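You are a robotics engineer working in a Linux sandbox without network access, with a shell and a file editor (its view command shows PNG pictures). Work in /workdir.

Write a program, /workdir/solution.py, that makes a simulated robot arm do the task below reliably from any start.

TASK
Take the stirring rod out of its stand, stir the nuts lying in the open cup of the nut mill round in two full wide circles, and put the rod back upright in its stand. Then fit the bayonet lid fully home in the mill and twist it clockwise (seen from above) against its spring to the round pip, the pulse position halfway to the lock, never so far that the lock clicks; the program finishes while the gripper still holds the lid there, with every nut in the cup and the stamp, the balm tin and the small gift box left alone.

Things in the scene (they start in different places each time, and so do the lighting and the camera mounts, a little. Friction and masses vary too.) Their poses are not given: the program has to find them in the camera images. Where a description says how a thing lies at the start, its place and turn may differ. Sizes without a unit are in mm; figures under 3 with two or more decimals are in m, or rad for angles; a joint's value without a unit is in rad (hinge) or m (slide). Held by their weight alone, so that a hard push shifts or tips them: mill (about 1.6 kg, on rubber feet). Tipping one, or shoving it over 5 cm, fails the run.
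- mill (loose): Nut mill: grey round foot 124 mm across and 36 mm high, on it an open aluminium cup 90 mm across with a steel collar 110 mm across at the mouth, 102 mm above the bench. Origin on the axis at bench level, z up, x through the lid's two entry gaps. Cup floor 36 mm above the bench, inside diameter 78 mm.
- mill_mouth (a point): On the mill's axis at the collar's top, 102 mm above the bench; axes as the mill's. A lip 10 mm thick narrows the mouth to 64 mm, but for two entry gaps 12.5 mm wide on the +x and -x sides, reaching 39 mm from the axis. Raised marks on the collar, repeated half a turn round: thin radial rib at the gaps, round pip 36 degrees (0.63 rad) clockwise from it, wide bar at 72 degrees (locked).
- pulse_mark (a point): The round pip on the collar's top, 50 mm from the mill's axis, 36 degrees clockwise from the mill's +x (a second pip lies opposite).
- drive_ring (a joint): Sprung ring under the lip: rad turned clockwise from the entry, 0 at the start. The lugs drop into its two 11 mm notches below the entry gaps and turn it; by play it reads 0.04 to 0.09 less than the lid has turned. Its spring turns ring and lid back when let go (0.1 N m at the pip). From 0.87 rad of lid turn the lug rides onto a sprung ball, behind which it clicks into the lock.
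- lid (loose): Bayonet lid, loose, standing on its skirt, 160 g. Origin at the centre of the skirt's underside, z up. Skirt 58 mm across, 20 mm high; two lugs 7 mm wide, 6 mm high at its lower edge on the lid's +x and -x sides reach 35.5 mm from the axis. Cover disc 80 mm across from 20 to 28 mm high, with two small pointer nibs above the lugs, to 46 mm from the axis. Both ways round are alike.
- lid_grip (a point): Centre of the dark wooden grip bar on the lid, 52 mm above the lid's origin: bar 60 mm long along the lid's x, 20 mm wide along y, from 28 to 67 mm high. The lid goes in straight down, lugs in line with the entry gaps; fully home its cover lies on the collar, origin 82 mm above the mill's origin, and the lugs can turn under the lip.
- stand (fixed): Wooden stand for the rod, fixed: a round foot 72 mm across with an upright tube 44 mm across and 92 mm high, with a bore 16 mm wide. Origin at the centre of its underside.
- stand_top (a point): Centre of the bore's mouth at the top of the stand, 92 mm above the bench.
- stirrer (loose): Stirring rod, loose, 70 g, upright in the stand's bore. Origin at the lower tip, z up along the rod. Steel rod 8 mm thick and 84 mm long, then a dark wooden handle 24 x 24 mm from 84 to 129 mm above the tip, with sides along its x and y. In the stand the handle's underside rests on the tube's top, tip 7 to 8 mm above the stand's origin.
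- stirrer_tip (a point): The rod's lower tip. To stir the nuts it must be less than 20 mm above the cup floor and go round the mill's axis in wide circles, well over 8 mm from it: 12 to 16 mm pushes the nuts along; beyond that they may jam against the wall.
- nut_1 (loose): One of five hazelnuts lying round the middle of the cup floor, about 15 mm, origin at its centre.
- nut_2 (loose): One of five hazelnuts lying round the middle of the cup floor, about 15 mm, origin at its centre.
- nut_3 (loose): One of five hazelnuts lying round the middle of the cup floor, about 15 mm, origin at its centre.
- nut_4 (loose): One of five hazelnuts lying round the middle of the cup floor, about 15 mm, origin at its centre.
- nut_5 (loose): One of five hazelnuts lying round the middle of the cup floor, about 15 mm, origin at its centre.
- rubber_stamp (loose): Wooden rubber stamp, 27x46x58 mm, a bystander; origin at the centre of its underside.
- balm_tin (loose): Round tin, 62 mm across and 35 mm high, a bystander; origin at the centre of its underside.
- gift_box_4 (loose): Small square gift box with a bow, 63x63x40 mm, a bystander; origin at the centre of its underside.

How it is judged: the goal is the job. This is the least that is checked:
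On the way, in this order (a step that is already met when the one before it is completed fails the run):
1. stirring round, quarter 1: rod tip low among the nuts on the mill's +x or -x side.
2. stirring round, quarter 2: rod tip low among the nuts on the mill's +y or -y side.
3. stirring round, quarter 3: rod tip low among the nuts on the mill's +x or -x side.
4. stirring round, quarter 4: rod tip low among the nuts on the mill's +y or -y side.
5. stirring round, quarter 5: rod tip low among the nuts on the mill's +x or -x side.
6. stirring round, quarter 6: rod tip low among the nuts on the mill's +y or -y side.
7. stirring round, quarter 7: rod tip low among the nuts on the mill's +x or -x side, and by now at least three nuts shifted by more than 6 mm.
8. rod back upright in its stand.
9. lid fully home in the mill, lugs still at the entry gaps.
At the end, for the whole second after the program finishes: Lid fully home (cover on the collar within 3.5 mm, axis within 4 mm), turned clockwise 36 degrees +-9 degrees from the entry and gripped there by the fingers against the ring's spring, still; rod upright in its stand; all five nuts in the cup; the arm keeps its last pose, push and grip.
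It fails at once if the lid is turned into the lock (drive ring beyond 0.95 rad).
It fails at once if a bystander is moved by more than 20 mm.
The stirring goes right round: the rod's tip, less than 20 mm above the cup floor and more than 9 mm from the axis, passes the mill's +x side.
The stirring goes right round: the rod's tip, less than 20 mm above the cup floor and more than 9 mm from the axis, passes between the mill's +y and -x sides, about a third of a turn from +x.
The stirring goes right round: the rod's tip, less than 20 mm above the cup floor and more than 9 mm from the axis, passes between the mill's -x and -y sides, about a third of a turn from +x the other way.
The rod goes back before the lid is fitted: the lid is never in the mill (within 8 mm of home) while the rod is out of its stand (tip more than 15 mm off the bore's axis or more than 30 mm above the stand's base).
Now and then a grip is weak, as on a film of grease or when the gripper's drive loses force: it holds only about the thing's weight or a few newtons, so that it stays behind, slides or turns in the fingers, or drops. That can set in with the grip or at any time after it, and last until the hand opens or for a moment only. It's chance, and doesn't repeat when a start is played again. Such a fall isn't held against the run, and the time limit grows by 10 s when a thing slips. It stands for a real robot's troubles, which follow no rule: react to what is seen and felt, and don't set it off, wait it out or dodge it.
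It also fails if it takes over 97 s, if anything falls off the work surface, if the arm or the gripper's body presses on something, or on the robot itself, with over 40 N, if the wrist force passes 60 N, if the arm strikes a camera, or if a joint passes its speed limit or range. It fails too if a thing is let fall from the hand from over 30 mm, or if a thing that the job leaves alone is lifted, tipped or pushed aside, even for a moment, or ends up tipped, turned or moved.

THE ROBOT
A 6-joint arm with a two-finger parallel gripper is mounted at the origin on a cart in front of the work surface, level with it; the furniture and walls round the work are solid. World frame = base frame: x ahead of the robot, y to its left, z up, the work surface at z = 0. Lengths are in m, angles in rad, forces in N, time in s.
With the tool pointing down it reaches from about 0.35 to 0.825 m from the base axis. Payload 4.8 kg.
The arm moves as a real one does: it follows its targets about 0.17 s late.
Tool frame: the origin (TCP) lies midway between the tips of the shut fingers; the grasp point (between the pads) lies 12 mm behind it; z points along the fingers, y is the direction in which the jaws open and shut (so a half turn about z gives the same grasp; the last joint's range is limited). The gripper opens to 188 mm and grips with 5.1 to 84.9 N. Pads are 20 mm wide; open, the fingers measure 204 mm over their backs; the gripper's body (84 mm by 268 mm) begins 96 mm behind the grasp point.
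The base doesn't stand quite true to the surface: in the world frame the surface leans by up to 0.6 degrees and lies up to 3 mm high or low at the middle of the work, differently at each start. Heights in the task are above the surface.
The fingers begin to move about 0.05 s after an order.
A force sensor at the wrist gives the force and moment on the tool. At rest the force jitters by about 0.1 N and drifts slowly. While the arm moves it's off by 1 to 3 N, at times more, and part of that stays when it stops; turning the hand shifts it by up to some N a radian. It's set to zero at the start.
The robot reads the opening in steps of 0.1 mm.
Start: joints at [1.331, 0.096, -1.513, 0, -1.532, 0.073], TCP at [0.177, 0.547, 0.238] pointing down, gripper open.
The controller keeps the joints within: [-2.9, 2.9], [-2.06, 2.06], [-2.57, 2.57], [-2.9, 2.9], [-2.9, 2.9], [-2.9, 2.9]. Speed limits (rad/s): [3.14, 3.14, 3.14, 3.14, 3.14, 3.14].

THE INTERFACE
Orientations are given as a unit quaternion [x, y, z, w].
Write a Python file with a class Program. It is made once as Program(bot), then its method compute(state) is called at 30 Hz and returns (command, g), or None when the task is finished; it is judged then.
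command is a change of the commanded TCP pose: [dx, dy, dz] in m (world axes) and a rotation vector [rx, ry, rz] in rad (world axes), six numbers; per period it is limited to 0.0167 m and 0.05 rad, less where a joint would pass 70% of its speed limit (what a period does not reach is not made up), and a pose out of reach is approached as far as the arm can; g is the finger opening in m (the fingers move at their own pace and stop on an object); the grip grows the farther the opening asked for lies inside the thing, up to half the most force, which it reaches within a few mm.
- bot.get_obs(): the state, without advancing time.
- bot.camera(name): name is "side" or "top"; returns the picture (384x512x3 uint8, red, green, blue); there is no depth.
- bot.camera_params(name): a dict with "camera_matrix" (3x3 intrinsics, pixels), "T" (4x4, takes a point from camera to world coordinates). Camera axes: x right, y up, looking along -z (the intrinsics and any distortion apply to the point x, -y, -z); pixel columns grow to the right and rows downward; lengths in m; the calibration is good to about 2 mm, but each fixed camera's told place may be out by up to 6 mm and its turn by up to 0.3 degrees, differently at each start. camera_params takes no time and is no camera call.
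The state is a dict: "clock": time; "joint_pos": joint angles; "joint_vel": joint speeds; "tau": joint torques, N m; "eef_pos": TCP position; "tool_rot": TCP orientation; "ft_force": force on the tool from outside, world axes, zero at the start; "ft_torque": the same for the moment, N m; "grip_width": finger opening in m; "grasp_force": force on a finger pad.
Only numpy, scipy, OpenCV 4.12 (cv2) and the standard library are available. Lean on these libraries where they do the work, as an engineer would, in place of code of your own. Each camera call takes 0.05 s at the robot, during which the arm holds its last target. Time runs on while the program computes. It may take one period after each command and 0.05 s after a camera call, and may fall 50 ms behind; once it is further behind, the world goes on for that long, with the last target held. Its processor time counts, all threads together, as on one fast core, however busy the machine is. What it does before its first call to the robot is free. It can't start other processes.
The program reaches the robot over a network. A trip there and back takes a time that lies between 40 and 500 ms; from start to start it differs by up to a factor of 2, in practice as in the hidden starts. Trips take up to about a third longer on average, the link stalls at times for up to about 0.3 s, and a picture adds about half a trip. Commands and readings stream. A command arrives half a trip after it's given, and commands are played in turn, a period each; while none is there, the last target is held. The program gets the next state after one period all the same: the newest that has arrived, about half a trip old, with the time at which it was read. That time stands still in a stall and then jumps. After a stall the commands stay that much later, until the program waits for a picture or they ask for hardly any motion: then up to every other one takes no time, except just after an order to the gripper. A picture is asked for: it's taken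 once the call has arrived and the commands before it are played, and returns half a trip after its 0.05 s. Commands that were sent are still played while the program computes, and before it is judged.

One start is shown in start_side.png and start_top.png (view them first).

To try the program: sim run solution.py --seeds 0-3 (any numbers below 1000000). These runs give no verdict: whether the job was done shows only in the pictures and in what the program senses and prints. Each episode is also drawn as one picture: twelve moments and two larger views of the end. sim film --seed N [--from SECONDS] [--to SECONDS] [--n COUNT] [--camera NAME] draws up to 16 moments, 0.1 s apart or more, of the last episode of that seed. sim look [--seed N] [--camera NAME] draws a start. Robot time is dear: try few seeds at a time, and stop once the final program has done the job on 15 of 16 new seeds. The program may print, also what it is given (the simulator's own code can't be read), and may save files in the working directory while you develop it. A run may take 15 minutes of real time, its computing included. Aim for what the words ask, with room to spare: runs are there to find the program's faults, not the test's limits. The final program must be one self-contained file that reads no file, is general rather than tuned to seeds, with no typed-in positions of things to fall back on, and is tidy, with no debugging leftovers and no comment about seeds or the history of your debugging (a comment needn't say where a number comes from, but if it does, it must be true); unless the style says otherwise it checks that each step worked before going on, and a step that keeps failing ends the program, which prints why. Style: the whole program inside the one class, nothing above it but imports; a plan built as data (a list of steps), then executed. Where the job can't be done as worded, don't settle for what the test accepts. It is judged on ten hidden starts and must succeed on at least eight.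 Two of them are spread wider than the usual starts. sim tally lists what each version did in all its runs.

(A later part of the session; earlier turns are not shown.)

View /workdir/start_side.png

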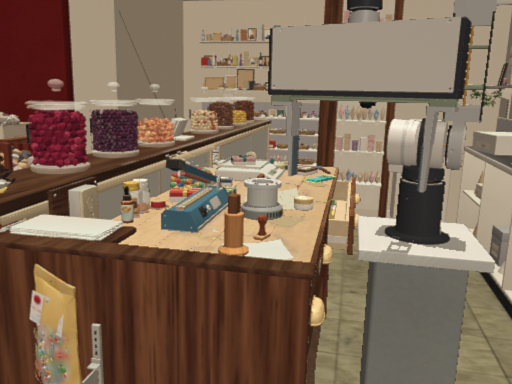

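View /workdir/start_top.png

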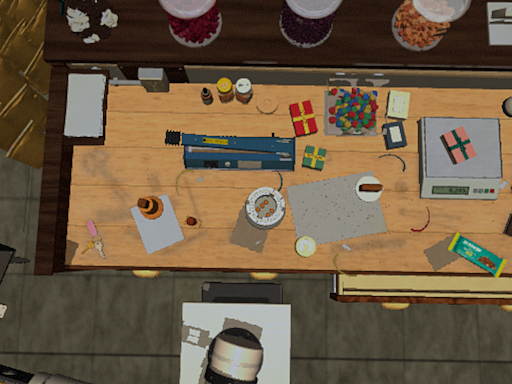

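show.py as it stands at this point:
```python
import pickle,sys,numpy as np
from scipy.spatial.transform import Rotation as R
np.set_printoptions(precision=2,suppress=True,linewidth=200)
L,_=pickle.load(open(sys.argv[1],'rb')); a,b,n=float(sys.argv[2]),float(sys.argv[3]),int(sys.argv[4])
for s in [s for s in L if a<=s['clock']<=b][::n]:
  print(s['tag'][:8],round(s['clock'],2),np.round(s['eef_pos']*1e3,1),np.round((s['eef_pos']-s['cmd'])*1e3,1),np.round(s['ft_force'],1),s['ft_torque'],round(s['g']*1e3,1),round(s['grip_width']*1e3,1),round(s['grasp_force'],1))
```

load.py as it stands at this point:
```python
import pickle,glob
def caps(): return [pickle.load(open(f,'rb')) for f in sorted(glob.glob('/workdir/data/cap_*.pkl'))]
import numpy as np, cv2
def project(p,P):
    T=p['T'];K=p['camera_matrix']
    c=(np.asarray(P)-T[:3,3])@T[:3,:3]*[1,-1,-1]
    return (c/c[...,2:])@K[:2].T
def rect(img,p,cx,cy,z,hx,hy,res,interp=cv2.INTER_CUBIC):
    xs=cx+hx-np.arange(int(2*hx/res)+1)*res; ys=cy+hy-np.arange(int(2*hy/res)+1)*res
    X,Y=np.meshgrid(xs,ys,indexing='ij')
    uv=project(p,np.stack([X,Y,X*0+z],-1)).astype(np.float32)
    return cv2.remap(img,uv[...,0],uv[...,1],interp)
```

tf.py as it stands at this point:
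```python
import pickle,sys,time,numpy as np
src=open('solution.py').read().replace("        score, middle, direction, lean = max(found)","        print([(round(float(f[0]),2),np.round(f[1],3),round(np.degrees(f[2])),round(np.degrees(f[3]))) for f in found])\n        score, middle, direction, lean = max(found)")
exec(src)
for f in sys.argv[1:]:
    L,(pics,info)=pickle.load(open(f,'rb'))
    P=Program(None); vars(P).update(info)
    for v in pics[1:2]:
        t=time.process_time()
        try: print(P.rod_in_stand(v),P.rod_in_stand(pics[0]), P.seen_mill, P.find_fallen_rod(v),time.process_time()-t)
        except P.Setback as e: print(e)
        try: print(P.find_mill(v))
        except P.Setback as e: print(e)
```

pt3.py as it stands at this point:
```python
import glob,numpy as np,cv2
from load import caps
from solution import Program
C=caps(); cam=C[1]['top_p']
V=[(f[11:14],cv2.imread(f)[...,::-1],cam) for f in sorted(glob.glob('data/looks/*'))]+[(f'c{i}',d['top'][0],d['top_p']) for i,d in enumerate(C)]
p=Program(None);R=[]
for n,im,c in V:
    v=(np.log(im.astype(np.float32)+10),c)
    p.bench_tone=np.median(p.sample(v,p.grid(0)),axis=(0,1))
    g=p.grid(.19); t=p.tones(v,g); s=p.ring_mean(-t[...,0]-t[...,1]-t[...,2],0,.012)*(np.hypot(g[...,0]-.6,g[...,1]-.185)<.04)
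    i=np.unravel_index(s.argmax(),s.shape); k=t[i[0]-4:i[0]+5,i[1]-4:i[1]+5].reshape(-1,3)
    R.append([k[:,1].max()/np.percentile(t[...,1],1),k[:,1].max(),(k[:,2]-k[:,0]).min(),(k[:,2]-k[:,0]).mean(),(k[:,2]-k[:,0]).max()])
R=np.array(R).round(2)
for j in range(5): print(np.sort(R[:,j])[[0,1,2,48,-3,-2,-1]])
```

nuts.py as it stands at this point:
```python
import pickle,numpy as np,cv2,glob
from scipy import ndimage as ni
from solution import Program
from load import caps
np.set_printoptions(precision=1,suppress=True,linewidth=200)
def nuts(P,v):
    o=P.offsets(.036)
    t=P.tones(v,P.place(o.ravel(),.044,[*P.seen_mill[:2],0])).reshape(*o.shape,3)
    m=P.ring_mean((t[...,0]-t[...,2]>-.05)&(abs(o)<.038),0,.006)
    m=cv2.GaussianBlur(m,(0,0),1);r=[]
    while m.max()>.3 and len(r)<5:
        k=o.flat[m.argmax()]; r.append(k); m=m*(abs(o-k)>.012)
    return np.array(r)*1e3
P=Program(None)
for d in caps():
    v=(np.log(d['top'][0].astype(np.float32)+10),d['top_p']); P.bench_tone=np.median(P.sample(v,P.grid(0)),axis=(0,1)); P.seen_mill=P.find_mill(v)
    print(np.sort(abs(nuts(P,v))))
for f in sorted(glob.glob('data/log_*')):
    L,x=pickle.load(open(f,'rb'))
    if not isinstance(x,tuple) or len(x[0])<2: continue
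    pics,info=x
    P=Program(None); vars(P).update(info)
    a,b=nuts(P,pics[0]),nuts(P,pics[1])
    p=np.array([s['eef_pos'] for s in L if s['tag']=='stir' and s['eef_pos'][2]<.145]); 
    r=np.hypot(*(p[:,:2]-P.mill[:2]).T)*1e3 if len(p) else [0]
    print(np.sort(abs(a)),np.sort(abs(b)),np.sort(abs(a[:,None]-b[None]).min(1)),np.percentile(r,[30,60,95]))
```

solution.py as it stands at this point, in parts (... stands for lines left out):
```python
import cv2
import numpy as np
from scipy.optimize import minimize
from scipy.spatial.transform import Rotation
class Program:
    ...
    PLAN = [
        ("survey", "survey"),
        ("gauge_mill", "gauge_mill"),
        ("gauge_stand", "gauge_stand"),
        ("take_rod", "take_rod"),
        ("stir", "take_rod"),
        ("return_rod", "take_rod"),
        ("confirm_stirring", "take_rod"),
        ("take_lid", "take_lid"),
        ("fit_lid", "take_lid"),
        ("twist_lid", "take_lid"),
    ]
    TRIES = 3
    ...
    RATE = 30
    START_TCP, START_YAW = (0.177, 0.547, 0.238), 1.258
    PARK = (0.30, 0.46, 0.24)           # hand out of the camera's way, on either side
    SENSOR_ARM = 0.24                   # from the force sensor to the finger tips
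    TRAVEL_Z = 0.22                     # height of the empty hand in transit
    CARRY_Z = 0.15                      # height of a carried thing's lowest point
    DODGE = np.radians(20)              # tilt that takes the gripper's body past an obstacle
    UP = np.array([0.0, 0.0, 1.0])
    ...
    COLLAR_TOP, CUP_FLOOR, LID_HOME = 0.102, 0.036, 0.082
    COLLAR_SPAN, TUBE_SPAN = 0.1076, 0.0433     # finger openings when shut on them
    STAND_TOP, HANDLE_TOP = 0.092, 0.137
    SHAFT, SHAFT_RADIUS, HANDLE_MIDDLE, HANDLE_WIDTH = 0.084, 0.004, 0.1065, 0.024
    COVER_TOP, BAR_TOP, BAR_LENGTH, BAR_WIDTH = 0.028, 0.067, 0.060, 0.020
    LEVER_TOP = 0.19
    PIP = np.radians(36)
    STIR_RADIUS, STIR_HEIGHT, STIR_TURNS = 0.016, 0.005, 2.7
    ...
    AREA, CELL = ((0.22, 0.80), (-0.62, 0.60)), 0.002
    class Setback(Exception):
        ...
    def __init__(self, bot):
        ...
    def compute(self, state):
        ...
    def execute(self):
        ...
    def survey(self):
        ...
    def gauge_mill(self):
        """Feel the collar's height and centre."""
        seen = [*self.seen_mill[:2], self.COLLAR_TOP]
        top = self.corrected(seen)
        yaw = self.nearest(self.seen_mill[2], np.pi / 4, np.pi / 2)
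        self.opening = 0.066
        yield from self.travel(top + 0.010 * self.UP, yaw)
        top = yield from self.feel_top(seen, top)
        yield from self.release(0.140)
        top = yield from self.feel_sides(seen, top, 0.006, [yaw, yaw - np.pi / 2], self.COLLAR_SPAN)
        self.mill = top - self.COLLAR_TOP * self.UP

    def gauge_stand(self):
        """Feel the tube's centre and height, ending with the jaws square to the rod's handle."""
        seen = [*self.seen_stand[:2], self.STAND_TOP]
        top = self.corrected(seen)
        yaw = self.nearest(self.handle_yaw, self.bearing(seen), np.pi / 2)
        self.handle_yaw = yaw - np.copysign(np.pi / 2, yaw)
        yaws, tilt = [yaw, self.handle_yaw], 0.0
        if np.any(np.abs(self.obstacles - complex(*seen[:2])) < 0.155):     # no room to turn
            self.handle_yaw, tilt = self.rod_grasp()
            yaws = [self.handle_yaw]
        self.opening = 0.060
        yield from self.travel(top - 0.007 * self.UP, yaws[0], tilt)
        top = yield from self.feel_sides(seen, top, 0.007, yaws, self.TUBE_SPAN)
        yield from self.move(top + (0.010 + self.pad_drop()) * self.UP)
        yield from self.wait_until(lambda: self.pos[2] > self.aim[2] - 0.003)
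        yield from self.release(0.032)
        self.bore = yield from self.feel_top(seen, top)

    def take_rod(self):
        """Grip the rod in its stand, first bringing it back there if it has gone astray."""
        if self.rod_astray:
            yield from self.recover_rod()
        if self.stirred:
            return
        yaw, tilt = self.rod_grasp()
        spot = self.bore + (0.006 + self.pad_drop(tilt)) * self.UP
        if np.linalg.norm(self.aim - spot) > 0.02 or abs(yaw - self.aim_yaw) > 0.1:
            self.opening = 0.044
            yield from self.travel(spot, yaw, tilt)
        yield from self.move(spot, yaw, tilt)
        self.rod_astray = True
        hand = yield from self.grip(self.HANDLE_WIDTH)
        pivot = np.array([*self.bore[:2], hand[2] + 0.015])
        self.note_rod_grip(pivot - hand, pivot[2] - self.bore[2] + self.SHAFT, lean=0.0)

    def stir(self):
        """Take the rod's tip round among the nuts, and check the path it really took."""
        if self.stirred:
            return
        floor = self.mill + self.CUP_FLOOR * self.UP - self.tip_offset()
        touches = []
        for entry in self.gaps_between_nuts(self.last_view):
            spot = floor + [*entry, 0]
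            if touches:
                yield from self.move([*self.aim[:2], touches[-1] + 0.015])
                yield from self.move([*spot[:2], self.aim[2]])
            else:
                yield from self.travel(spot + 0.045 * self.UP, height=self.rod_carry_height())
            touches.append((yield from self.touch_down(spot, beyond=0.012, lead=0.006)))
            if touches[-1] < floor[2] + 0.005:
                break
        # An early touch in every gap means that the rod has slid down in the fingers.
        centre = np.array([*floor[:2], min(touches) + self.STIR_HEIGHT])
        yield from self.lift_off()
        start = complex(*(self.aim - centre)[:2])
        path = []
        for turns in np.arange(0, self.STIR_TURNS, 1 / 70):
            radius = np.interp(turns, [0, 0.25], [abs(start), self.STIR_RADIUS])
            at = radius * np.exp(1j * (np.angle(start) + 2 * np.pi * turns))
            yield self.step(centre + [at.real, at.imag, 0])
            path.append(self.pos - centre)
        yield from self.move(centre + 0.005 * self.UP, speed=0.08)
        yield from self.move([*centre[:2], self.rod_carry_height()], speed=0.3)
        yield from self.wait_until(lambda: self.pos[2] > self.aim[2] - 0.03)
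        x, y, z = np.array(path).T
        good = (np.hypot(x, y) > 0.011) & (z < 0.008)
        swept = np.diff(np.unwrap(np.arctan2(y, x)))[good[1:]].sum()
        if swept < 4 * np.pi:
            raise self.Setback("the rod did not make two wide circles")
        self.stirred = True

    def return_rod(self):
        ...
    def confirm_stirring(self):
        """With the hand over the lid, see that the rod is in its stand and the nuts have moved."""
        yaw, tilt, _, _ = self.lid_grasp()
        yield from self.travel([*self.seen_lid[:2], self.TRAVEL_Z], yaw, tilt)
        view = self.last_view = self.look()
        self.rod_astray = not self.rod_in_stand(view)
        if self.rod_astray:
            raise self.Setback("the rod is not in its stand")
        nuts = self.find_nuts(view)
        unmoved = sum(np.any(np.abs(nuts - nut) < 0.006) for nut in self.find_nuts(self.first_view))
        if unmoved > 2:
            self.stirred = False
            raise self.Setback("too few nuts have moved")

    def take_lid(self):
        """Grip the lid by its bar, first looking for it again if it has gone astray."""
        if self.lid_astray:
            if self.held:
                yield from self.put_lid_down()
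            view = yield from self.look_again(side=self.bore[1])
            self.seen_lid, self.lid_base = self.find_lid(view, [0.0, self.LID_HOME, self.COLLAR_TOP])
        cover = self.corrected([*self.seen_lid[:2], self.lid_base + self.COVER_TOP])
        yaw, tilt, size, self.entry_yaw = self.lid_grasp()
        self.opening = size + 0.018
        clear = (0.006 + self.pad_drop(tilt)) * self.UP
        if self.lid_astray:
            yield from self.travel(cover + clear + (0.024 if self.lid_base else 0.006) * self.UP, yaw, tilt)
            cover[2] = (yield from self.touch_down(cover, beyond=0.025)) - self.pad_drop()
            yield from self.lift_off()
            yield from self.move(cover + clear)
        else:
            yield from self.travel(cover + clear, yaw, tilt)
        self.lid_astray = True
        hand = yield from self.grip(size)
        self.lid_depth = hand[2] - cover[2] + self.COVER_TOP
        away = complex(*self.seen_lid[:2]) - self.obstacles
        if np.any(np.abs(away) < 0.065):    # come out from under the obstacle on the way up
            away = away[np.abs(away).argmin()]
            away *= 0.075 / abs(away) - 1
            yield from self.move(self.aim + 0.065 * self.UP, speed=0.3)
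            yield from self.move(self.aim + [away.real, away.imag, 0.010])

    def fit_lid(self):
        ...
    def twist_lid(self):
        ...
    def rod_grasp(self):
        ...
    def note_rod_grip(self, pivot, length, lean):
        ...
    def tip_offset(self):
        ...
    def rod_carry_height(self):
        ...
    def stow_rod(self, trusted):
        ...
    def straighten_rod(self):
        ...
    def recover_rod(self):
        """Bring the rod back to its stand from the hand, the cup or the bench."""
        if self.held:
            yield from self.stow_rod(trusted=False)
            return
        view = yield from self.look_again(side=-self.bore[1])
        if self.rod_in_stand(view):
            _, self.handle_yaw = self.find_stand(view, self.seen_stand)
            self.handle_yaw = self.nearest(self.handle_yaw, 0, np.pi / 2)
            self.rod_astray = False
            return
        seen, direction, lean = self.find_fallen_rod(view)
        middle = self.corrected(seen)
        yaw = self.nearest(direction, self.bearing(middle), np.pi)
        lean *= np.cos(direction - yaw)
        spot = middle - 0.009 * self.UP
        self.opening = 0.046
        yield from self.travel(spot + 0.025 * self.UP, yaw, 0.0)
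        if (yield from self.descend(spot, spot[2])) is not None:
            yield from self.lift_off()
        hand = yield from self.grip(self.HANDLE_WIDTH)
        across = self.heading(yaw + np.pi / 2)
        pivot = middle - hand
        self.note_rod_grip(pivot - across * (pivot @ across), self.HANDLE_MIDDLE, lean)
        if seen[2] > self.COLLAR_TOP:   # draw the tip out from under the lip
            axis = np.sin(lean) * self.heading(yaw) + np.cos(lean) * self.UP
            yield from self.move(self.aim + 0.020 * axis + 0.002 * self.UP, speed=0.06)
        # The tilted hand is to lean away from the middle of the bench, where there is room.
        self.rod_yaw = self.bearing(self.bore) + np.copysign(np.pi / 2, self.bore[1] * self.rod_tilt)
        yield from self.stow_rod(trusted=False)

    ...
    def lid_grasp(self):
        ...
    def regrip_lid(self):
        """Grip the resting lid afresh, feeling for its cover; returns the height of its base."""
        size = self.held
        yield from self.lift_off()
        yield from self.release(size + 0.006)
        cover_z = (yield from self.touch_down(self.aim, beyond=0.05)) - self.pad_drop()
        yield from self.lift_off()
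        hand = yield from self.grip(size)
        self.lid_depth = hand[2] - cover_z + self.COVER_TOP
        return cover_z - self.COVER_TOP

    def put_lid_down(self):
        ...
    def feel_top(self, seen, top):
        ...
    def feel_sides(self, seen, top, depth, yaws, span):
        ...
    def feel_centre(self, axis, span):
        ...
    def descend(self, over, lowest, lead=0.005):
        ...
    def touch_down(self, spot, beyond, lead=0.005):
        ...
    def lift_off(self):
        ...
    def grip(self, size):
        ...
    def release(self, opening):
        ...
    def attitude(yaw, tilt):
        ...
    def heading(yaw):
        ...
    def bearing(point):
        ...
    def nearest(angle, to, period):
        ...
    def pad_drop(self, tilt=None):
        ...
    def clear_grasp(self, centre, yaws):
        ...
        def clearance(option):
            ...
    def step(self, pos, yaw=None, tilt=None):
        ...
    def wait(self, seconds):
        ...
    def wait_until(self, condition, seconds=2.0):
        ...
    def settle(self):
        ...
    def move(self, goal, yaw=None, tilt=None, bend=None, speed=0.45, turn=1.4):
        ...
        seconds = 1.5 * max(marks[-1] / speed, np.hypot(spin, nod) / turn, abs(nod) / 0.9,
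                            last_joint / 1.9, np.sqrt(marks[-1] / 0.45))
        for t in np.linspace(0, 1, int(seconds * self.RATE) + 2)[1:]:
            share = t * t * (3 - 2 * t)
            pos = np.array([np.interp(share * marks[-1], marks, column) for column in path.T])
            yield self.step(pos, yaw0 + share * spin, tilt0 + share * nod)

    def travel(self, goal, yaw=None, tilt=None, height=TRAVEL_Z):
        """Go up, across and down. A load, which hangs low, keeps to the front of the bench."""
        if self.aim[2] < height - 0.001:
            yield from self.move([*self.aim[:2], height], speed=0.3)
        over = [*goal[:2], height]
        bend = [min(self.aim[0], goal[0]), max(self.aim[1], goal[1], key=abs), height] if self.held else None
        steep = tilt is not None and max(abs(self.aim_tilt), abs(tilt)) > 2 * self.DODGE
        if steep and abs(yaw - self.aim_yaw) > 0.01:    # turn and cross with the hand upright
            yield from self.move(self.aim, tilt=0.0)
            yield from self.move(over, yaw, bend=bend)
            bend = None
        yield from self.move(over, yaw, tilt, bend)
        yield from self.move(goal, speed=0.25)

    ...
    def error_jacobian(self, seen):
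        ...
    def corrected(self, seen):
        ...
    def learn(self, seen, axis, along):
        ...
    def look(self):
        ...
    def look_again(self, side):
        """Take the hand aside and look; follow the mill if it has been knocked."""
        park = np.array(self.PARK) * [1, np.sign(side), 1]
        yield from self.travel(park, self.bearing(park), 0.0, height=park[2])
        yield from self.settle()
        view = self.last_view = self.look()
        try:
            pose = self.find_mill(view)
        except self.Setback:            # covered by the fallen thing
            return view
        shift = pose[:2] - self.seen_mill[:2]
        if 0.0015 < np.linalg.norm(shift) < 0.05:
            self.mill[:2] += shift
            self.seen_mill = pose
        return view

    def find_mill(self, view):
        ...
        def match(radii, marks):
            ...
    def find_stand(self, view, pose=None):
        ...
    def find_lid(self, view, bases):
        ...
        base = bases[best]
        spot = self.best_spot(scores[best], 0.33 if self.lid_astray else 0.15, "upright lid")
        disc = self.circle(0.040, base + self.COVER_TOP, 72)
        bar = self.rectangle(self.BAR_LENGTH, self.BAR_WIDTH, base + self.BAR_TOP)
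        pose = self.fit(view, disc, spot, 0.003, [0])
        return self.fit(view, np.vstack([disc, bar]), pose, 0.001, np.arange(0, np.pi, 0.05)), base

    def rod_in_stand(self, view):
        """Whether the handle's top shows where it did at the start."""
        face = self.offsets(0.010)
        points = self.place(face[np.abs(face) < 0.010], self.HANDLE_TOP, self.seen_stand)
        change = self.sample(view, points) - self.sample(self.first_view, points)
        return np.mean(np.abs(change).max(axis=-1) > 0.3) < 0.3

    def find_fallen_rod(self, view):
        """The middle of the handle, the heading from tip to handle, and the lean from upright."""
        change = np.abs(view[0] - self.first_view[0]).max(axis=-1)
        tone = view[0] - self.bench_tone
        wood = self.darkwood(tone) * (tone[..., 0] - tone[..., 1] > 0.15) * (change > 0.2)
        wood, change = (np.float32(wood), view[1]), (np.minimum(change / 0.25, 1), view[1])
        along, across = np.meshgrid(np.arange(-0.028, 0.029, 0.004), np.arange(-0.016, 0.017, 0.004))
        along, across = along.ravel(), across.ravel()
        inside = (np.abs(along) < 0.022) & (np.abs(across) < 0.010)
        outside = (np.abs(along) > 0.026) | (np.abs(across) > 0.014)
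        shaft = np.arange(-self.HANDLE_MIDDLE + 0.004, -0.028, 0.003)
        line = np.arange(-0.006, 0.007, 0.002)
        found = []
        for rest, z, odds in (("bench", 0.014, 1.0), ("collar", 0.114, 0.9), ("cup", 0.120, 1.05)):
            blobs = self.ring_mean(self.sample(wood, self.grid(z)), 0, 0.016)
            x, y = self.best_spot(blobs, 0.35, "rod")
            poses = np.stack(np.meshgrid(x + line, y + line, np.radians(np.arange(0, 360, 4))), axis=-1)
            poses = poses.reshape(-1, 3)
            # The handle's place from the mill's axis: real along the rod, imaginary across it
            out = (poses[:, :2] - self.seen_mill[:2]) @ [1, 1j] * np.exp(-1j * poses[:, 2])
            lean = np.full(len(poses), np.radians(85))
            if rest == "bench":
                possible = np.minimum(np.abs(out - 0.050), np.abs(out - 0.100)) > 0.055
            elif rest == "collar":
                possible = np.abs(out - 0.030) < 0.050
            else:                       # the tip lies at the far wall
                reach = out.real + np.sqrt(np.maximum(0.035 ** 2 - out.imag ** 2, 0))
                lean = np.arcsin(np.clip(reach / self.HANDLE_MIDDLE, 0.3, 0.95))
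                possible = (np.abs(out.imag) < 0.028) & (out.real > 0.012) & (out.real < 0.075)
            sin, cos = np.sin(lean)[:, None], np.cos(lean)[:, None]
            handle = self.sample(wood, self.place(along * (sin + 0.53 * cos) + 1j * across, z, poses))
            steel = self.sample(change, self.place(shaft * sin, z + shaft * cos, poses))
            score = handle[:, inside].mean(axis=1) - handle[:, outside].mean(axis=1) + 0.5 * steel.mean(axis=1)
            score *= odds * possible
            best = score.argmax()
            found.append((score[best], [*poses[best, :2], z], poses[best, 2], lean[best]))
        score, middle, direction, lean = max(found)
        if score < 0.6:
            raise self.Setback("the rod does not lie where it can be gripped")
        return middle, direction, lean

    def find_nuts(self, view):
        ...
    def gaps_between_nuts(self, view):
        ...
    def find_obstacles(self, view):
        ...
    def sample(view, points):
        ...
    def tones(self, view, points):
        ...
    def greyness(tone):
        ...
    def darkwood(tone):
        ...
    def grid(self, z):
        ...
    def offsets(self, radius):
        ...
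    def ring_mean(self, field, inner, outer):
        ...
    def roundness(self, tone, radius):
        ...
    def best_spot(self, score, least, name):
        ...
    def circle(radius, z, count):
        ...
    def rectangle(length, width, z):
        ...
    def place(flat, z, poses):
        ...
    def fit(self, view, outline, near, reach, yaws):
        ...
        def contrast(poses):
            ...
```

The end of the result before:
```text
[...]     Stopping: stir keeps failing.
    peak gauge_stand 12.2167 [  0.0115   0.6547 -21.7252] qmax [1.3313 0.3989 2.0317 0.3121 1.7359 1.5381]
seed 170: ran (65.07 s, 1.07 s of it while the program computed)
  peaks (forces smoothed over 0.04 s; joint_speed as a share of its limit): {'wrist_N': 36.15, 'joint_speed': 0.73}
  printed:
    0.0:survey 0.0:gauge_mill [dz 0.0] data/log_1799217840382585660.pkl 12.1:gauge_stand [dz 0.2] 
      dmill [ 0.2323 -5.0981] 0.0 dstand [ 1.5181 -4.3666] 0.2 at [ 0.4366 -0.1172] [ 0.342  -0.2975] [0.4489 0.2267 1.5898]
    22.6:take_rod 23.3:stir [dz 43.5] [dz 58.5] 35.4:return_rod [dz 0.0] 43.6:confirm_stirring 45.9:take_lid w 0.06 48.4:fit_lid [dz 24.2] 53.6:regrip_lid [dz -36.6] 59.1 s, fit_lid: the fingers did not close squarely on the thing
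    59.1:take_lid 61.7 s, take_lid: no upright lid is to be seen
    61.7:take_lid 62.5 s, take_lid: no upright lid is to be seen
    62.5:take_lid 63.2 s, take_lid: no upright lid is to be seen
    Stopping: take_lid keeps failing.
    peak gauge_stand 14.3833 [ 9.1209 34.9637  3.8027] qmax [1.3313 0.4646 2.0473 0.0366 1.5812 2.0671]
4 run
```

```bash
cd /workdir; python3 - <<'E'
s=open('solution.py').read()
def rep(a,b,n=1):
    global s
    assert s.count(a)==n,(a,s.count(a))
    s=s.replace(a,b)
rep('''        self.opening = 0.066
        yield from self.travel(top + 0.010 * self.UP, yaw)''','''        yield from self.travel(top + 0.010 * self.UP, yaw, opening=0.066)''')
rep('''        self.opening = 0.060
        yield from self.travel(top - 0.007 * self.UP, yaws[0], tilt)''','''        yield from self.travel(top - 0.007 * self.UP, yaws[0], tilt, opening=0.060)''')
rep('''            self.opening = 0.044
            yield from self.travel(spot, yaw, tilt)''','''            yield from self.travel(spot, yaw, tilt, opening=0.044)''')
rep('''        self.opening = 0.046
        yield from self.travel(spot + 0.025 * self.UP, yaw, 0.0)''','''        yield from self.travel(spot + 0.025 * self.UP, yaw, 0.0, opening=0.046)''')
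rep('''tilt=None, height=TRAVEL_Z):
        """Go up, across and down. A load, which hangs low, keeps to the front of the bench."""
        if self.aim[2] < height - 0.001:
            yield from self.move([*self.aim[:2], height], speed=0.3)
''','''tilt=None, height=TRAVEL_Z, opening=None):
        """Go up, across and down, setting the fingers on the way across.
        A load, which hangs low, keeps to the front of the bench."""
        if self.aim[2] < height - 0.001:
            yield from self.move([*self.aim[:2], height], speed=0.3)
        self.opening = opening or self.opening
''')
rep('''        yaw, tilt, _, _ = self.lid_grasp()
        yield from self.travel([*self.seen_lid[:2], self.TRAVEL_Z], yaw, tilt)''','''        yaw, tilt, size, _ = self.lid_grasp()
        yield from self.travel([*self.seen_lid[:2], self.TRAVEL_Z], yaw, tilt, opening=size + 0.018)''')
open('solution.py','w').write(s)
E
cat solution.py devtail.py > dev.py; sim run dev.py --seeds 129,132 | grep -v drawn
```

```text
seed 129: ran (67.76 s, 0.38 s of it while the program computed)
  peaks (forces smoothed over 0.04 s; joint_speed as a share of its limit): {'wrist_N': 24.21, 'joint_speed': 0.44}
  printed:
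    0.0:survey 0.0:gauge_mill [dz 1.8] data/log_1799217990053076333.pkl 11.8:gauge_stand [dz -0.8] 
      dmill [1.7055 1.453 ] 1.8 dstand [0.8277 1.2522] 1.0 at [ 0.4366 -0.1022] [ 0.4459 -0.2534] [0.5891 0.2437 0.1915]
    21.8:take_rod 22.5:stir 23.1 s, stir: the thing slipped out of the fingers
    23.1:take_rod 23.1:recover_rod 30.6:stir [dz 0.7] 43.7:return_rod [dz -0.1] 50.2:confirm_stirring 52.0:take_lid w 0.06 55.2:fit_lid [dz 16.3] 60.1:regrip_lid [dz -29.4] -> 0.0833 64.0:twist_lid 
      end [ 0.5425 -1.2336 -1.1399] [ 0.0662 -0.1316  0.1263] [0.0004 0.0004 0.0004]
    Done: the lid is held at the pip.
    WEAK stir 22.4917 23.0583 18 0.0
    peak return_rod 49.2083 [-3.3299  2.437  25.8275] qmax [1.3282 0.4759 2.248  0.3631 1.6236 1.8478]
seed 132: ran (66.54 s, 0.57 s of it while the program computed)
  peaks (forces smoothed over 0.04 s; joint_speed as a share of its limit): {'wrist_N': 17.45, 'joint_speed': 0.46}
  printed:
    0.0:survey 0.0:gauge_mill [dz 3.0] data/log_1799217989080529957.pkl 11.3:gauge_stand [dz 3.1] 
      dmill [-4.7044  5.027 ] 3.0 dstand [-5.5511  4.006 ] 2.0 at [ 0.4276 -0.0211] [0.5687 0.2352] [ 0.3695 -0.3577  2.5543]
    18.5:take_rod 19.2:stir [dz -0.4] 32.9:return_rod [dz -0.0] 40.9:confirm_stirring 43.0:take_lid w 0.02 45.4:fit_lid 46.0 s, fit_lid: the thing slipped out of the fingers
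    46.0:take_lid [dz -0.0] w 0.02 56.8:fit_lid [dz -0.3] 62.7:twist_lid 
      end [-0.8762  0.3979  9.5686] [ 0.2937 -0.0421  0.1601] [-0.0001 -0.0005 -0.0015]
    Done: the lid is held at the pip.
    WEAK fit_lid 45.4333 46.0 18 0.0
    peak return_rod 39.9583 [-3.6607 -1.2325 18.4496] qmax [1.3295 0.5495 2.2896 0.3848 1.6446 1.7225]
2 run
```

```bash
cd /workdir; python3 show.py data/log_1799217990053076333.pkl 53 64.5 4; python3 show.py data/log_1799217990053076333.pkl 22.1 23.2 3;  sim film --seed 129 --from 53.5 --to 61 --n 12
```

```text
take_lid 53.0 [591.1 245.5 137.4] [ 0.4  0.8 65.4] [-0.3  0.5 -2.3] [0.43 0.11 0.01] 78.0 78.0 0.0
take_lid 53.13 [591.1 245.4 105.5] [ 0.4  0.7 55.4] [ 0.1  0.1 -1.6] [ 0.44  0.1  -0.01] 78.0 78.0 0.0
take_lid 53.27 [590.8 245.4  75. ] [ 0.1  0.7 35.5] [ 1.3  0.1 -1.3] [ 0.46  0.1  -0.02] 78.0 78.0 0.0
take_lid 53.39 [590.6 245.2  55.6] [-0.1  0.5 16.6] [-0.1  1.4 -1.7] [ 0.46  0.11 -0.02] 78.0 78.0 0.0
take_lid 53.53 [590.4 245.   43.1] [-0.3  0.3  4.1] [-0.   0.8 -0.9] [ 0.47  0.11 -0.01] 78.0 78.0 0.0
take_lid 53.67 [590.8 245.2  40.6] [0.1 0.5 1.7] [0.3 0.  0.1] [0.43 0.09 0.  ] 52.0 78.0 0.0
take_lid 53.78 [590.8 245.2  40. ] [0.1 0.5 1.1] [ 0.3 -0.   0.3] [0.44 0.11 0.  ] 52.0 78.0 0.0
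take_lid 53.93 [590.8 245.1  39.8] [0.1 0.4 0.8] [0.1 0.3 0.4] [ 0.45  0.11 -0.01] 52.0 60.4 42.4
take_lid 54.07 [590.8 245.1  39.8] [0.1 0.4 0.9] [0.1 0.3 0.5] [ 0.44  0.14 -0.02] 52.0 60.4 42.4
take_lid 54.2 [590.8 245.1  39.8] [ 0.1  0.4 -4. ] [0.1 0.3 0.4] [0.45 0.12 0.  ] 52.0 60.4 42.4
take_lid 54.33 [590.8 245.1  39.8] [  0.1   0.4 -21. ] [0.1 0.3 0.5] [ 0.43  0.12 -0.01] 52.0 60.4 42.4
take_lid 54.47 [588.8 243.6  40.1] [ -1.9  -1.1 -42. ] [ 1.   0.9 -1.7] [0.66 0.08 0.01] 52.0 60.4 42.4
take_lid 54.58 [588.1 242.   52.2] [ -2.6  -2.7 -46.9] [ 1.7  0.4 -1.6] [ 0.59  0.13 -0.01] 52.0 60.4 42.4
take_lid 54.73 [590.5 243.8  78.4] [ -0.2  -1.5 -25.7] [ 0.2  0.  -0.5] [ 0.55  0.12 -0.01] 52.0 60.4 42.4
take_lid 54.87 [591.1 244.5  96. ] [  0.4 -11.2 -11.2] [-0.4  1.1  0. ] [0.51 0.09 0.  ] 52.0 60.4 42.4
take_lid 55.0 [591.2 245.2 103.2] [  0.4 -25.3  -8.5] [-0.2  0.6 -2.4] [ 0.56  0.12 -0.01] 52.0 60.4 42.4
take_lid 55.13 [594.3 249.9 111.3] [  3.6 -28.1  -2.6] [ 2.8 -3.1  1. ] [ 0.1  -0.15  0.07] 52.0 60.4 42.4
fit_lid 55.27 [592.  267.2 113.7] [  1.3 -10.8  -8.7] [ 0.6  1.2 -1.2] [0.58 0.11 0.02] 52.0 60.4 42.4
fit_lid 55.4 [588.9 280.  115.2] [ -1.8   2.  -27.2] [-1.5  4.3 -1.8] [ 0.97  0.32 -0.04] 52.0 60.4 42.4
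fit_lid 55.54 [589.7 278.6 123.2] [ -1.    0.6 -42.2] [ 0.2 -0.  -1.4] [ 0.56  0.09 -0.  ] 52.0 60.4 42.4
fit_lid 55.65 [589.6 277.6 135.2] [ -1.1  -0.4 -48. ] [ 0.4  0.5 -2.3] [ 0.6   0.15 -0.03] 52.0 60.4 42.4
fit_lid 55.8 [590.9 278.2 161.9] [  0.8   0.2 -26.3] [ 0.6 -0.3 -1.3] [0.56 0.11 0.  ] 52.0 60.4 42.4
fit_lid 55.93 [591.1 278.3 180.2] [15.8  1.3 -8. ] [0.8 0.4 0.7] [0.53 0.11 0.  ] 52.0 60.4 42.4
fit_lid 56.07 [589.8 277.6 187.5] [44.4  9.3 -0.8] [ 1.8  1.  -1.9] [0.66 0.02 0.03] 52.0 60.4 42.4
fit_lid 56.21 [574.8 273.  190.6] [64.4 31.1  2.4] [ 0.9  1.  -1.9] [0.64 0.05 0.04] 52.0 60.4 42.4
fit_lid 56.33 [550.2 266.4 191.3] [68.6 68.8  3.1] [ 1.   0.8 -1.7] [0.64 0.04 0.05] 52.0 60.4 42.4
fit_lid 56.47 [513.2 245.3 192. ] [ 51.4 102.4   3.8] [-1.4  2.8 -2.6] [0.83 0.21 0.01] 52.0 60.4 42.4
fit_lid 56.6 [484.  205.2 192.6] [ 34.8 120.7   4.4] [-0.8  2.5 -0.4] [ 0.74  0.3  -0.03] 52.0 60.4 42.4
fit_lid 56.73 [464.4 152.2 193.2] [ 22.3 124.6   4.9] [ 0.4  2.  -3.1] [ 0.58  0.27 -0.02] 52.0 60.4 42.4
fit_lid 56.87 [451.7  94.9 193.1] [ 13.3 118.4   4.8] [ 0.6  0.7 -1.8] [ 0.51  0.24 -0.03] 52.0 60.4 42.4
fit_lid 56.98 [445.   45.6 192.8] [  8.  110.2   4.5] [-0.8  1.7 -2.2] [ 0.47  0.26 -0.02] 52.0 60.4 42.4
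fit_lid 57.12 [440.3  -9.2 192.4] [ 3.7 83.1  4.2] [-1.1  0.1 -1.5] [ 0.46  0.26 -0.02] 52.0 60.4 42.4
fit_lid 57.27 [435.4 -57.7 192.6] [-1.2 44.5  4.4] [-1.   0.4 -1.9] [ 0.5   0.28 -0.02] 52.0 60.4 42.4
fit_lid 57.4 [434.3 -87.4 192.8] [-2.3 14.8 10.1] [ 0.4 -1.6 -1.4] [ 0.23  0.27 -0.05] 52.0 60.4 42.4
fit_lid 57.53 [434.6 -99.3 191.9] [-2.   2.9 14.9] [0.  0.1 0.2] [ 0.39  0.25 -0.03] 52.0 60.4 42.4
fit_lid 57.65 [ 435.4 -101.4  186.7] [-1.1  0.8  9.7] [ 0.2  0.4 -1.2] [ 0.47  0.28 -0.01] 52.0 60.4 42.4
fit_lid 57.8 [ 436.  -101.7  181.2] [-0.6  0.5  5.4] [ 0.1 -0.3 -1. ] [0.5  0.27 0.01] 52.0 60.4 42.4
fit_lid 57.92 [ 436.2 -101.7  179.1] [-0.5  0.6  6. ] [-0.   0.1 -1.3] [0.49 0.29 0.01] 52.0 60.4 42.4
fit_lid 58.07 [ 436.4 -101.7  176.5] [-0.3  0.7  6. ] [ 0.   0.4 -1.5] [0.5  0.27 0.01] 52.0 60.4 42.4
fit_lid 58.2 [ 436.4 -101.7  173.7] [-0.3  0.8  6. ] [-0.1  0.6 -1.2] [ 0.5   0.27 -0.01] 52.0 60.4 42.4
fit_lid 58.33 [ 436.5 -101.7  170.9] [-0.3  0.9  6. ] [ 0.1  0.3 -1.4] [ 0.51  0.27 -0.  ] 52.0 60.4 42.4
fit_lid 58.48 [ 436.6 -102.   168.1] [-0.2  0.6  6. ] [ 0.1  0.3 -1.6] [ 0.49  0.27 -0.  ] 52.0 60.4 42.4
fit_lid 58.6 [ 436.6 -102.3  165.5] [-0.2  0.4  6. ] [-0.3  0.  -1.2] [ 0.5   0.28 -0.01] 52.0 60.4 42.4
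fit_lid 58.73 [ 436.7 -102.5  162.9] [-0.1  0.2  6. ] [ 0.7  0.2 -1.5] [0.5  0.28 0.  ] 52.0 60.4 42.4
fit_lid 58.88 [ 436.7 -102.5  160.1] [-0.   0.1  6. ] [ 0.2  0.3 -1.1] [0.51 0.28 0.01] 52.0 60.4 42.4
fit_lid 59.0 [ 436.7 -102.5  157.6] [-0.  0.  6.] [ 0.5  0.1 -1.1] [ 0.51  0.28 -0.01] 52.0 60.4 42.4
fit_lid 59.13 [ 436.7 -102.6  154.9] [-0.  -0.1  6. ] [ 0.6  0.5 -1. ] [ 0.51  0.27 -0.01] 52.0 60.4 42.4
fit_lid 59.21 [ 436.7 -102.6  153.3] [-0.  -0.1  6. ] [ 0.6  0.6 -0.9] [ 0.5   0.28 -0.  ] 52.0 60.4 42.4
fit_lid 59.41 [ 436.6 -102.6  149.6] [-0.1 -0.2  6. ] [-0.   0.5 -1.3] [ 0.51  0.29 -0.01] 52.0 60.4 42.4
fit_lid 59.53 [ 436.7 -102.6  148. ] [ 0.  -0.3  6. ] [ 0.4  0.5 -0.8] [ 0.49  0.28 -0.01] 52.0 60.4 42.4
fit_lid 59.67 [ 436.5 -102.6  145. ] [-0.2 -0.3  6. ] [ 0.3  0.7 -1.5] [ 0.5   0.28 -0.  ] 52.0 60.4 42.4
fit_lid 59.8 [ 436.6 -102.6  142.9] [-0.1 -0.4  6. ] [ 0.4  0.5 -1.1] [ 0.5   0.26 -0.01] 52.0 60.4 42.4
fit_lid 59.94 [ 436.5 -102.6  140.2] [-0.2 -0.4  6. ] [ 0.1  1.1 -1.1] [ 0.5   0.29 -0.02] 52.0 60.4 42.4
fit_lid 60.07 [ 436.7 -102.7  138.3] [-0.  -0.6  6. ] [-0.   1.3  1.3] [ 0.35  0.38 -0.04] 52.0 60.4 42.4
regrip_l 60.2 [ 437.7 -103.6  137.9] [ 1.  -1.5 -9.2] [-1.3  1.2  9.2] [-0.21  0.54 -0.13] 52.0 60.4 42.3
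regrip_l 60.34 [ 437.7 -103.4  137.8] [ 1.  -1.3 -9.4] [0.8 0.7 5.6] [-0.19  0.03  0.08] 52.0 60.4 42.3
regrip_l 60.47 [ 434.6 -103.1  139.7] [-2.1 -1.  -4.4] [-0.5  0.8 -1.8] [ 0.5   0.35 -0.03] 52.0 60.4 42.4
regrip_l 60.6 [ 435.5 -102.6  143.9] [-1.2 -0.5 -0.3] [ 0.7  0.7 -0.8] [ 0.5   0.28 -0.01] 66.0 60.4 42.4
regrip_l 60.73 [ 435.8 -102.3  144.5] [-1.  -0.2  2.8] [-0.7  0.8 -0.1] [ 0.41  0.29 -0.03] 66.0 65.2 0.0
regrip_l 60.87 [ 436.1 -102.1  144.5] [-0.8  0.   5. ] [ 0.1  0.3 -0.3] [ 0.39  0.23 -0.01] 66.0 65.9 0.0
regrip_l 61.0 [ 438.2 -101.5  144.7] [1.5 0.6 5.2] [ 0.6  0.3 -0.6] [ 0.39  0.26 -0.  ] 66.0 66.0 0.3
regrip_l 61.13 [ 438.5 -101.3  143.3] [2.  0.9 5. ] [ 0.1  0.2 -0.3] [0.39 0.23 0.  ] 66.0 66.0 0.0
regrip_l 61.27 [ 437.8 -101.3  141.9] [1.5 1.  5. ] [ 0.2  0.3 -0.2] [ 0.4   0.23 -0.01] 66.0 66.0 0.0
regrip_l 61.4 [ 437.1 -101.3  140.2] [1.  1.2 5. ] [ 0.3  0.5 -0.1] [ 0.39  0.23 -0.  ] 66.0 66.0 0.0
regrip_l 61.52 [ 436.8 -101.3  138.5] [0.6 1.3 5. ] [0.8 1.  0.2] [ 0.41  0.21 -0.  ] 66.0 66.0 0.0
regrip_l 61.66 [ 436.2 -101.7  136.1] [0.1 1.  5. ] [0.2 0.4 0. ] [0.38 0.22 0.01] 66.0 66.0 0.0
regrip_l 61.8 [ 436.1 -101.9  133.8] [-0.2  0.9  5. ] [-0.2  0.6  0.1] [ 0.38  0.22 -0.  ] 66.0 66.0 0.0
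regrip_l 61.93 [ 436.  -102.2  131.5] [-0.3  0.5  5. ] [0.3 0.4 0.6] [ 0.39  0.23 -0.  ] 66.0 66.0 0.0
regrip_l 62.07 [ 436.2 -102.5  129.3] [-0.3  0.2  5. ] [ 0.7  0.1 -0.1] [ 0.4   0.24 -0.  ] 66.0 66.0 0.0
regrip_l 62.2 [ 436.3 -102.6  127.1] [-0.3  0.1  5. ] [0.2 0.6 0.3] [0.4  0.22 0.  ] 66.0 66.0 0.0
regrip_l 62.33 [ 436.4 -102.6  125. ] [-0.2 -0.   5. ] [0.7 0.9 0.2] [ 0.39  0.23 -0.  ] 66.0 66.0 0.0
regrip_l 62.47 [ 436.5 -102.6  122.8] [-0.2 -0.1  5. ] [0.3 0.6 0. ] [ 0.4   0.22 -0.01] 66.0 66.0 0.0
regrip_l 62.61 [ 436.5 -102.7  121. ] [-0.1 -0.3  5. ] [0.  0.9 0.2] [ 0.39  0.22 -0.01] 66.0 66.0 0.0
regrip_l 62.73 [ 436.5 -102.6  118.8] [-0.2 -0.3  5. ] [ 0.3  0.4 -0.3] [ 0.4   0.22 -0.02] 66.0 66.0 0.0
regrip_l 62.87 [ 436.6 -102.6  116.8] [-0.2 -0.4  5. ] [0.2 0.2 0.3] [ 0.39  0.23 -0.01] 66.0 66.0 0.0
regrip_l 63.01 [ 436.8 -102.7  114.9] [ 0.  -0.6  5. ] [-0.7  0.6  2.8] [ 0.34  0.22 -0.01] 66.0 66.0 1.4
regrip_l 63.13 [ 437.8 -103.3  114.5] [ 1.1 -1.2 -9.1] [-1.   1.6  8.7] [ 0.03  0.18 -0.08] 66.0 66.0 4.3
regrip_l 63.27 [ 438.4 -103.6  114.4] [ 1.6 -1.5 -9.2] [-0.3  1.4 10. ] [-0.07 -0.13 -0.04] 66.0 66.0 5.0
regrip_l 63.4 [ 435.6 -103.7  116.3] [-1.1 -1.6 -4.3] [ 0.9  0.7 -0.4] [0.43 0.16 0.03] 66.0 66.0 0.0
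regrip_l 63.53 [ 434.7 -103.7  120. ] [-2.  -1.6 -0.7] [0.7 0.3 0.7] [ 0.39  0.2  -0.02] 66.0 66.0 0.0
regrip_l 63.67 [ 435.  -103.4  120.6] [-1.8 -1.3 -0.1] [-0.   0.5 -0.3] [ 0.42  0.24 -0.  ] 52.0 66.0 0.0
regrip_l 63.8 [ 435.5 -103.1  120.7] [-1.2 -1.   0.1] [0.7 0.9 0.2] [0.4  0.21 0.  ] 52.0 64.3 0.0
regrip_l 63.93 [ 436.  -102.5  120.8] [-0.8 -0.4  0.2] [ 0.1  0.2 -0.3] [ 0.41  0.28 -0.02] 52.0 59.8 42.4
twist_li 64.07 [ 436.3 -102.1  120.8] [-0.1  0.  -1. ] [-0.   0.3 -1.2] [ 0.46  0.28 -0.  ] 52.0 59.8 42.4
twist_li 64.2 [ 436.4 -102.   120.8] [ 0.2  0.2 -1.4] [ 0.1  0.4 -1.5] [ 0.51  0.27 -0.02] 52.0 59.8 42.4
twist_li 64.33 [ 436.6 -101.9  121.6] [ 0.4  0.3 -0.7] [ 0.2  0.6 -1.2] [ 0.49  0.28 -0.  ] 52.0 59.8 42.4
twist_li 64.46 [ 436.6 -101.9  122. ] [ 0.4  0.2 -0.3] [ 0.1  0.7 -1.7] [ 0.51  0.29 -0.01] 52.0 59.8 42.4
take_rod 22.12 [ 444.7 -253.    99.3] [-1.1  0.4  0.3] [-0.5  0.8 -0.6] [-0.    0.03  0.  ] 16.0 32.0 0.0
take_rod 22.22 [ 445.2 -253.4   99.5] [-0.7  0.   0.4] [-0.   0.4 -0.2] [-0.02 -0.02 -0.01] 16.0 31.1 0.0
take_rod 22.32 [ 445.2 -253.5   99.4] [-0.7 -0.1  0.4] [-0.3  0.7 -0.6] [0.02 0.02 0.01] 16.0 24.3 40.8
take_rod 22.43 [ 445.4 -253.5   99.4] [-0.5 -0.   0.4] [-0.4  0.5 -0.3] [-0.04  0.03  0.01] 16.0 24.3 40.8
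stir 22.52 [ 445.5 -253.4   99.4] [-0.4 -0.  -2. ] [-0.2  0.2 -0.2] [-0.03  0.03  0.02] 16.0 23.9 5.9
stir 22.62 [ 445.5 -253.4   99.4] [ -0.4   0.  -13.3] [-0.1  0.2 -0.2] [-0.03  0.03  0.  ] 16.0 24.0 3.3
stir 22.72 [ 445.8 -253.4   99.7] [ -0.1   0.1 -31.3] [-0.3  0.6 -0.6] [ 0.01  0.04 -0.01] 16.0 24.0 3.2
stir 22.81 [ 446.2 -253.5  103.3] [  0.3  -0.1 -50.2] [ 0.3 -0.2 -2.1] [-0.01 -0.   -0.  ] 16.0 24.0 3.2
stir 22.93 [ 446.2 -253.5  117.3] [  0.3  -0.1 -60.5] [ 0.3  0.2 -1.4] [-0.03  0.   -0.  ] 16.0 24.0 3.2
stir 23.02 [ 446.4 -253.6  135.7] [  0.5  -0.2 -65.5] [ 0.8 -0.4 -0.8] [0.01 0.03 0.01] 16.0 23.2 0.0
recover_ 23.12 [ 446.8 -253.8  158. ] [  0.9  -0.4 -52.8] [-0.3 -0.3 -0.5] [-0.02  0.01  0.  ] 16.0 16.8 0.0
picture: /workdir/pics/part_5_129.png
```

```bash
cd /workdir; python3 - <<'E'
s=open('solution.py').read()
def rep(a,b,n=1):
    global s
    assert s.count(a)==n,(a,s.count(a))
    s=s.replace(a,b)
def sect(a,b,new):
    global s
    i=s.index(a); j=s.index(b,i); s=s[:i]+new+s[j:]
rep('''        yield from self.lift_off()
        yield from self.release(size + 0.006)
''','''        yield from self.release(size + 0.006)
        yield from self.lift_off()
''')
sect("    def rod_in_stand","    def find_fallen_rod",'''    def rod_in_stand(self, view):
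        """An empty stand shows its dark bore inside an unbroken lighter ring."""
        circle = np.exp(2j * np.pi * np.arange(24) / 24)
        bore, ring = (self.sample(view, self.place(radius * circle, self.STAND_TOP, self.seen_stand))[0, :, 0]
                      for radius in (0.003, 0.0135))
        return ring.min() - bore.mean() < 0.35

''')
rep('''        tone = view[0] - self.bench_tone
        wood = self.darkwood(tone) * (tone[..., 0] - tone[..., 1] > 0.15) * (change > 0.2)
''','''        now, before = view[0] - self.bench_tone, self.first_view[0] - self.bench_tone
        wood = self.darkwood(now) * (now[..., 0] - now[..., 1] > 0.15) * (before[..., 0] - before[..., 1] < 0.12)
''')
rep("if 0.0015 < np.linalg.norm(shift)","if 0.0025 < np.linalg.norm(shift)")
open('solution.py','w').write(s)
E
cat > rs.py <<'E'
import glob,pickle,numpy as np,cv2
exec(open('solution.py').read().replace("bore.mean() < 0.35","bore.mean()"))
from load import caps
cam=caps()[1]['top_p'];p=Program(None);R=[]
for f in sorted(glob.glob('data/looks/*')):
    v=(np.log(cv2.imread(f)[...,::-1].astype(np.float32)+10),cam); p.bench_tone=np.median(p.sample(v,p.grid(0)),axis=(0,1)); p.seen_stand,_=p.find_stand(v); R.append(p.rod_in_stand(v))
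print(np.sort(R)[-8:].round(2))
for f in sorted(glob.glob('data/log_*')):
    L,x=pickle.load(open(f,'rb'))
    if not isinstance(x,tuple) or len(x[0])<2: continue
    vars(p).update(x[1]); print(f[9:20],[round(float(p.rod_in_stand(v)),2) for v in x[0]])
E
python3 rs.py; python3 tf.py data/log_1799216053893148784.pkl data/log_1799216299894612748.pkl data/log_1799216431030055243.pkl
```

```text
[0.02 0.03 0.09 0.12 0.19 0.33 0.35 0.41]
17992159819 [-1.09, -0.58]
17992159826 [-0.48, -0.93]
17992160538 [-0.55, 1.31, 1.33, 1.33]
17992160971 [0.07, 1.43, 1.43, 1.44]
17992162998 [-0.55, 1.33, -0.92]
17992164310 [0.16, 1.24, -0.41]
17992165783 [-0.05, -0.32, -0.01]
17992165787 [-0.08, -0.15, -0.23, -0.23, -0.24]
17992166823 [-0.2, -0.15, -0.18]
17992166824 [-0.4, -0.4, -0.39]
17992178385 [-0.51, -1.04]
17992178403 [-0.74, -0.31, 0.01, 0.03, 0.02]
17992179890 [-0.15, -0.04, -0.05]
17992179900 [-0.51, -0.28, -0.32]
[(1.09, array([0.548, 0.004, 0.014]), 184, 85), (1.22, array([0.532, 0.002, 0.114]), 4, 85), (1.37, array([0.532, 0.002, 0.12 ]), 4, 72)]
False True [0.46099621 0.00313097 2.62672052] ([np.float64(0.5320000000000003), np.float64(0.002000000000000557), 0.12], np.float64(0.06981317007977318), np.float64(1.253235897503375)) 0.6528490200000001
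[0.46099621 0.00313097 2.62672052]
[(1.1, array([0.544, 0.022, 0.014]), 188, 85), (1.21, array([0.528, 0.018, 0.114]), 16, 85), (1.37, array([0.528, 0.018, 0.12 ]), 16, 72)]
False True [0.46097857 0.00314859 2.62672052] ([np.float64(0.5280000000000002), np.float64(0.01800000000000057), 0.12], np.float64(0.2792526803190927), np.float64(1.253235897503375)) 0.514144588
[0.46097857 0.00314859 2.62672052]
[(1.29, array([0.286, 0.222, 0.014]), 240, 85), (0.0, array([0.28 , 0.198, 0.114]), 0, 85), (0.0, array([0.28 , 0.198, 0.12 ]), 0, 17)]
False True [ 0.44527605 -0.01436473  0.33161256] ([np.float64(0.28600000000000003), np.float64(0.22200000000000075), 0.014], np.float64(4.1887902047863905), np.float64(1.4835298641951802)) 0.5164386799999998
[ 0.44526799 -0.01434725  0.33161256]
```

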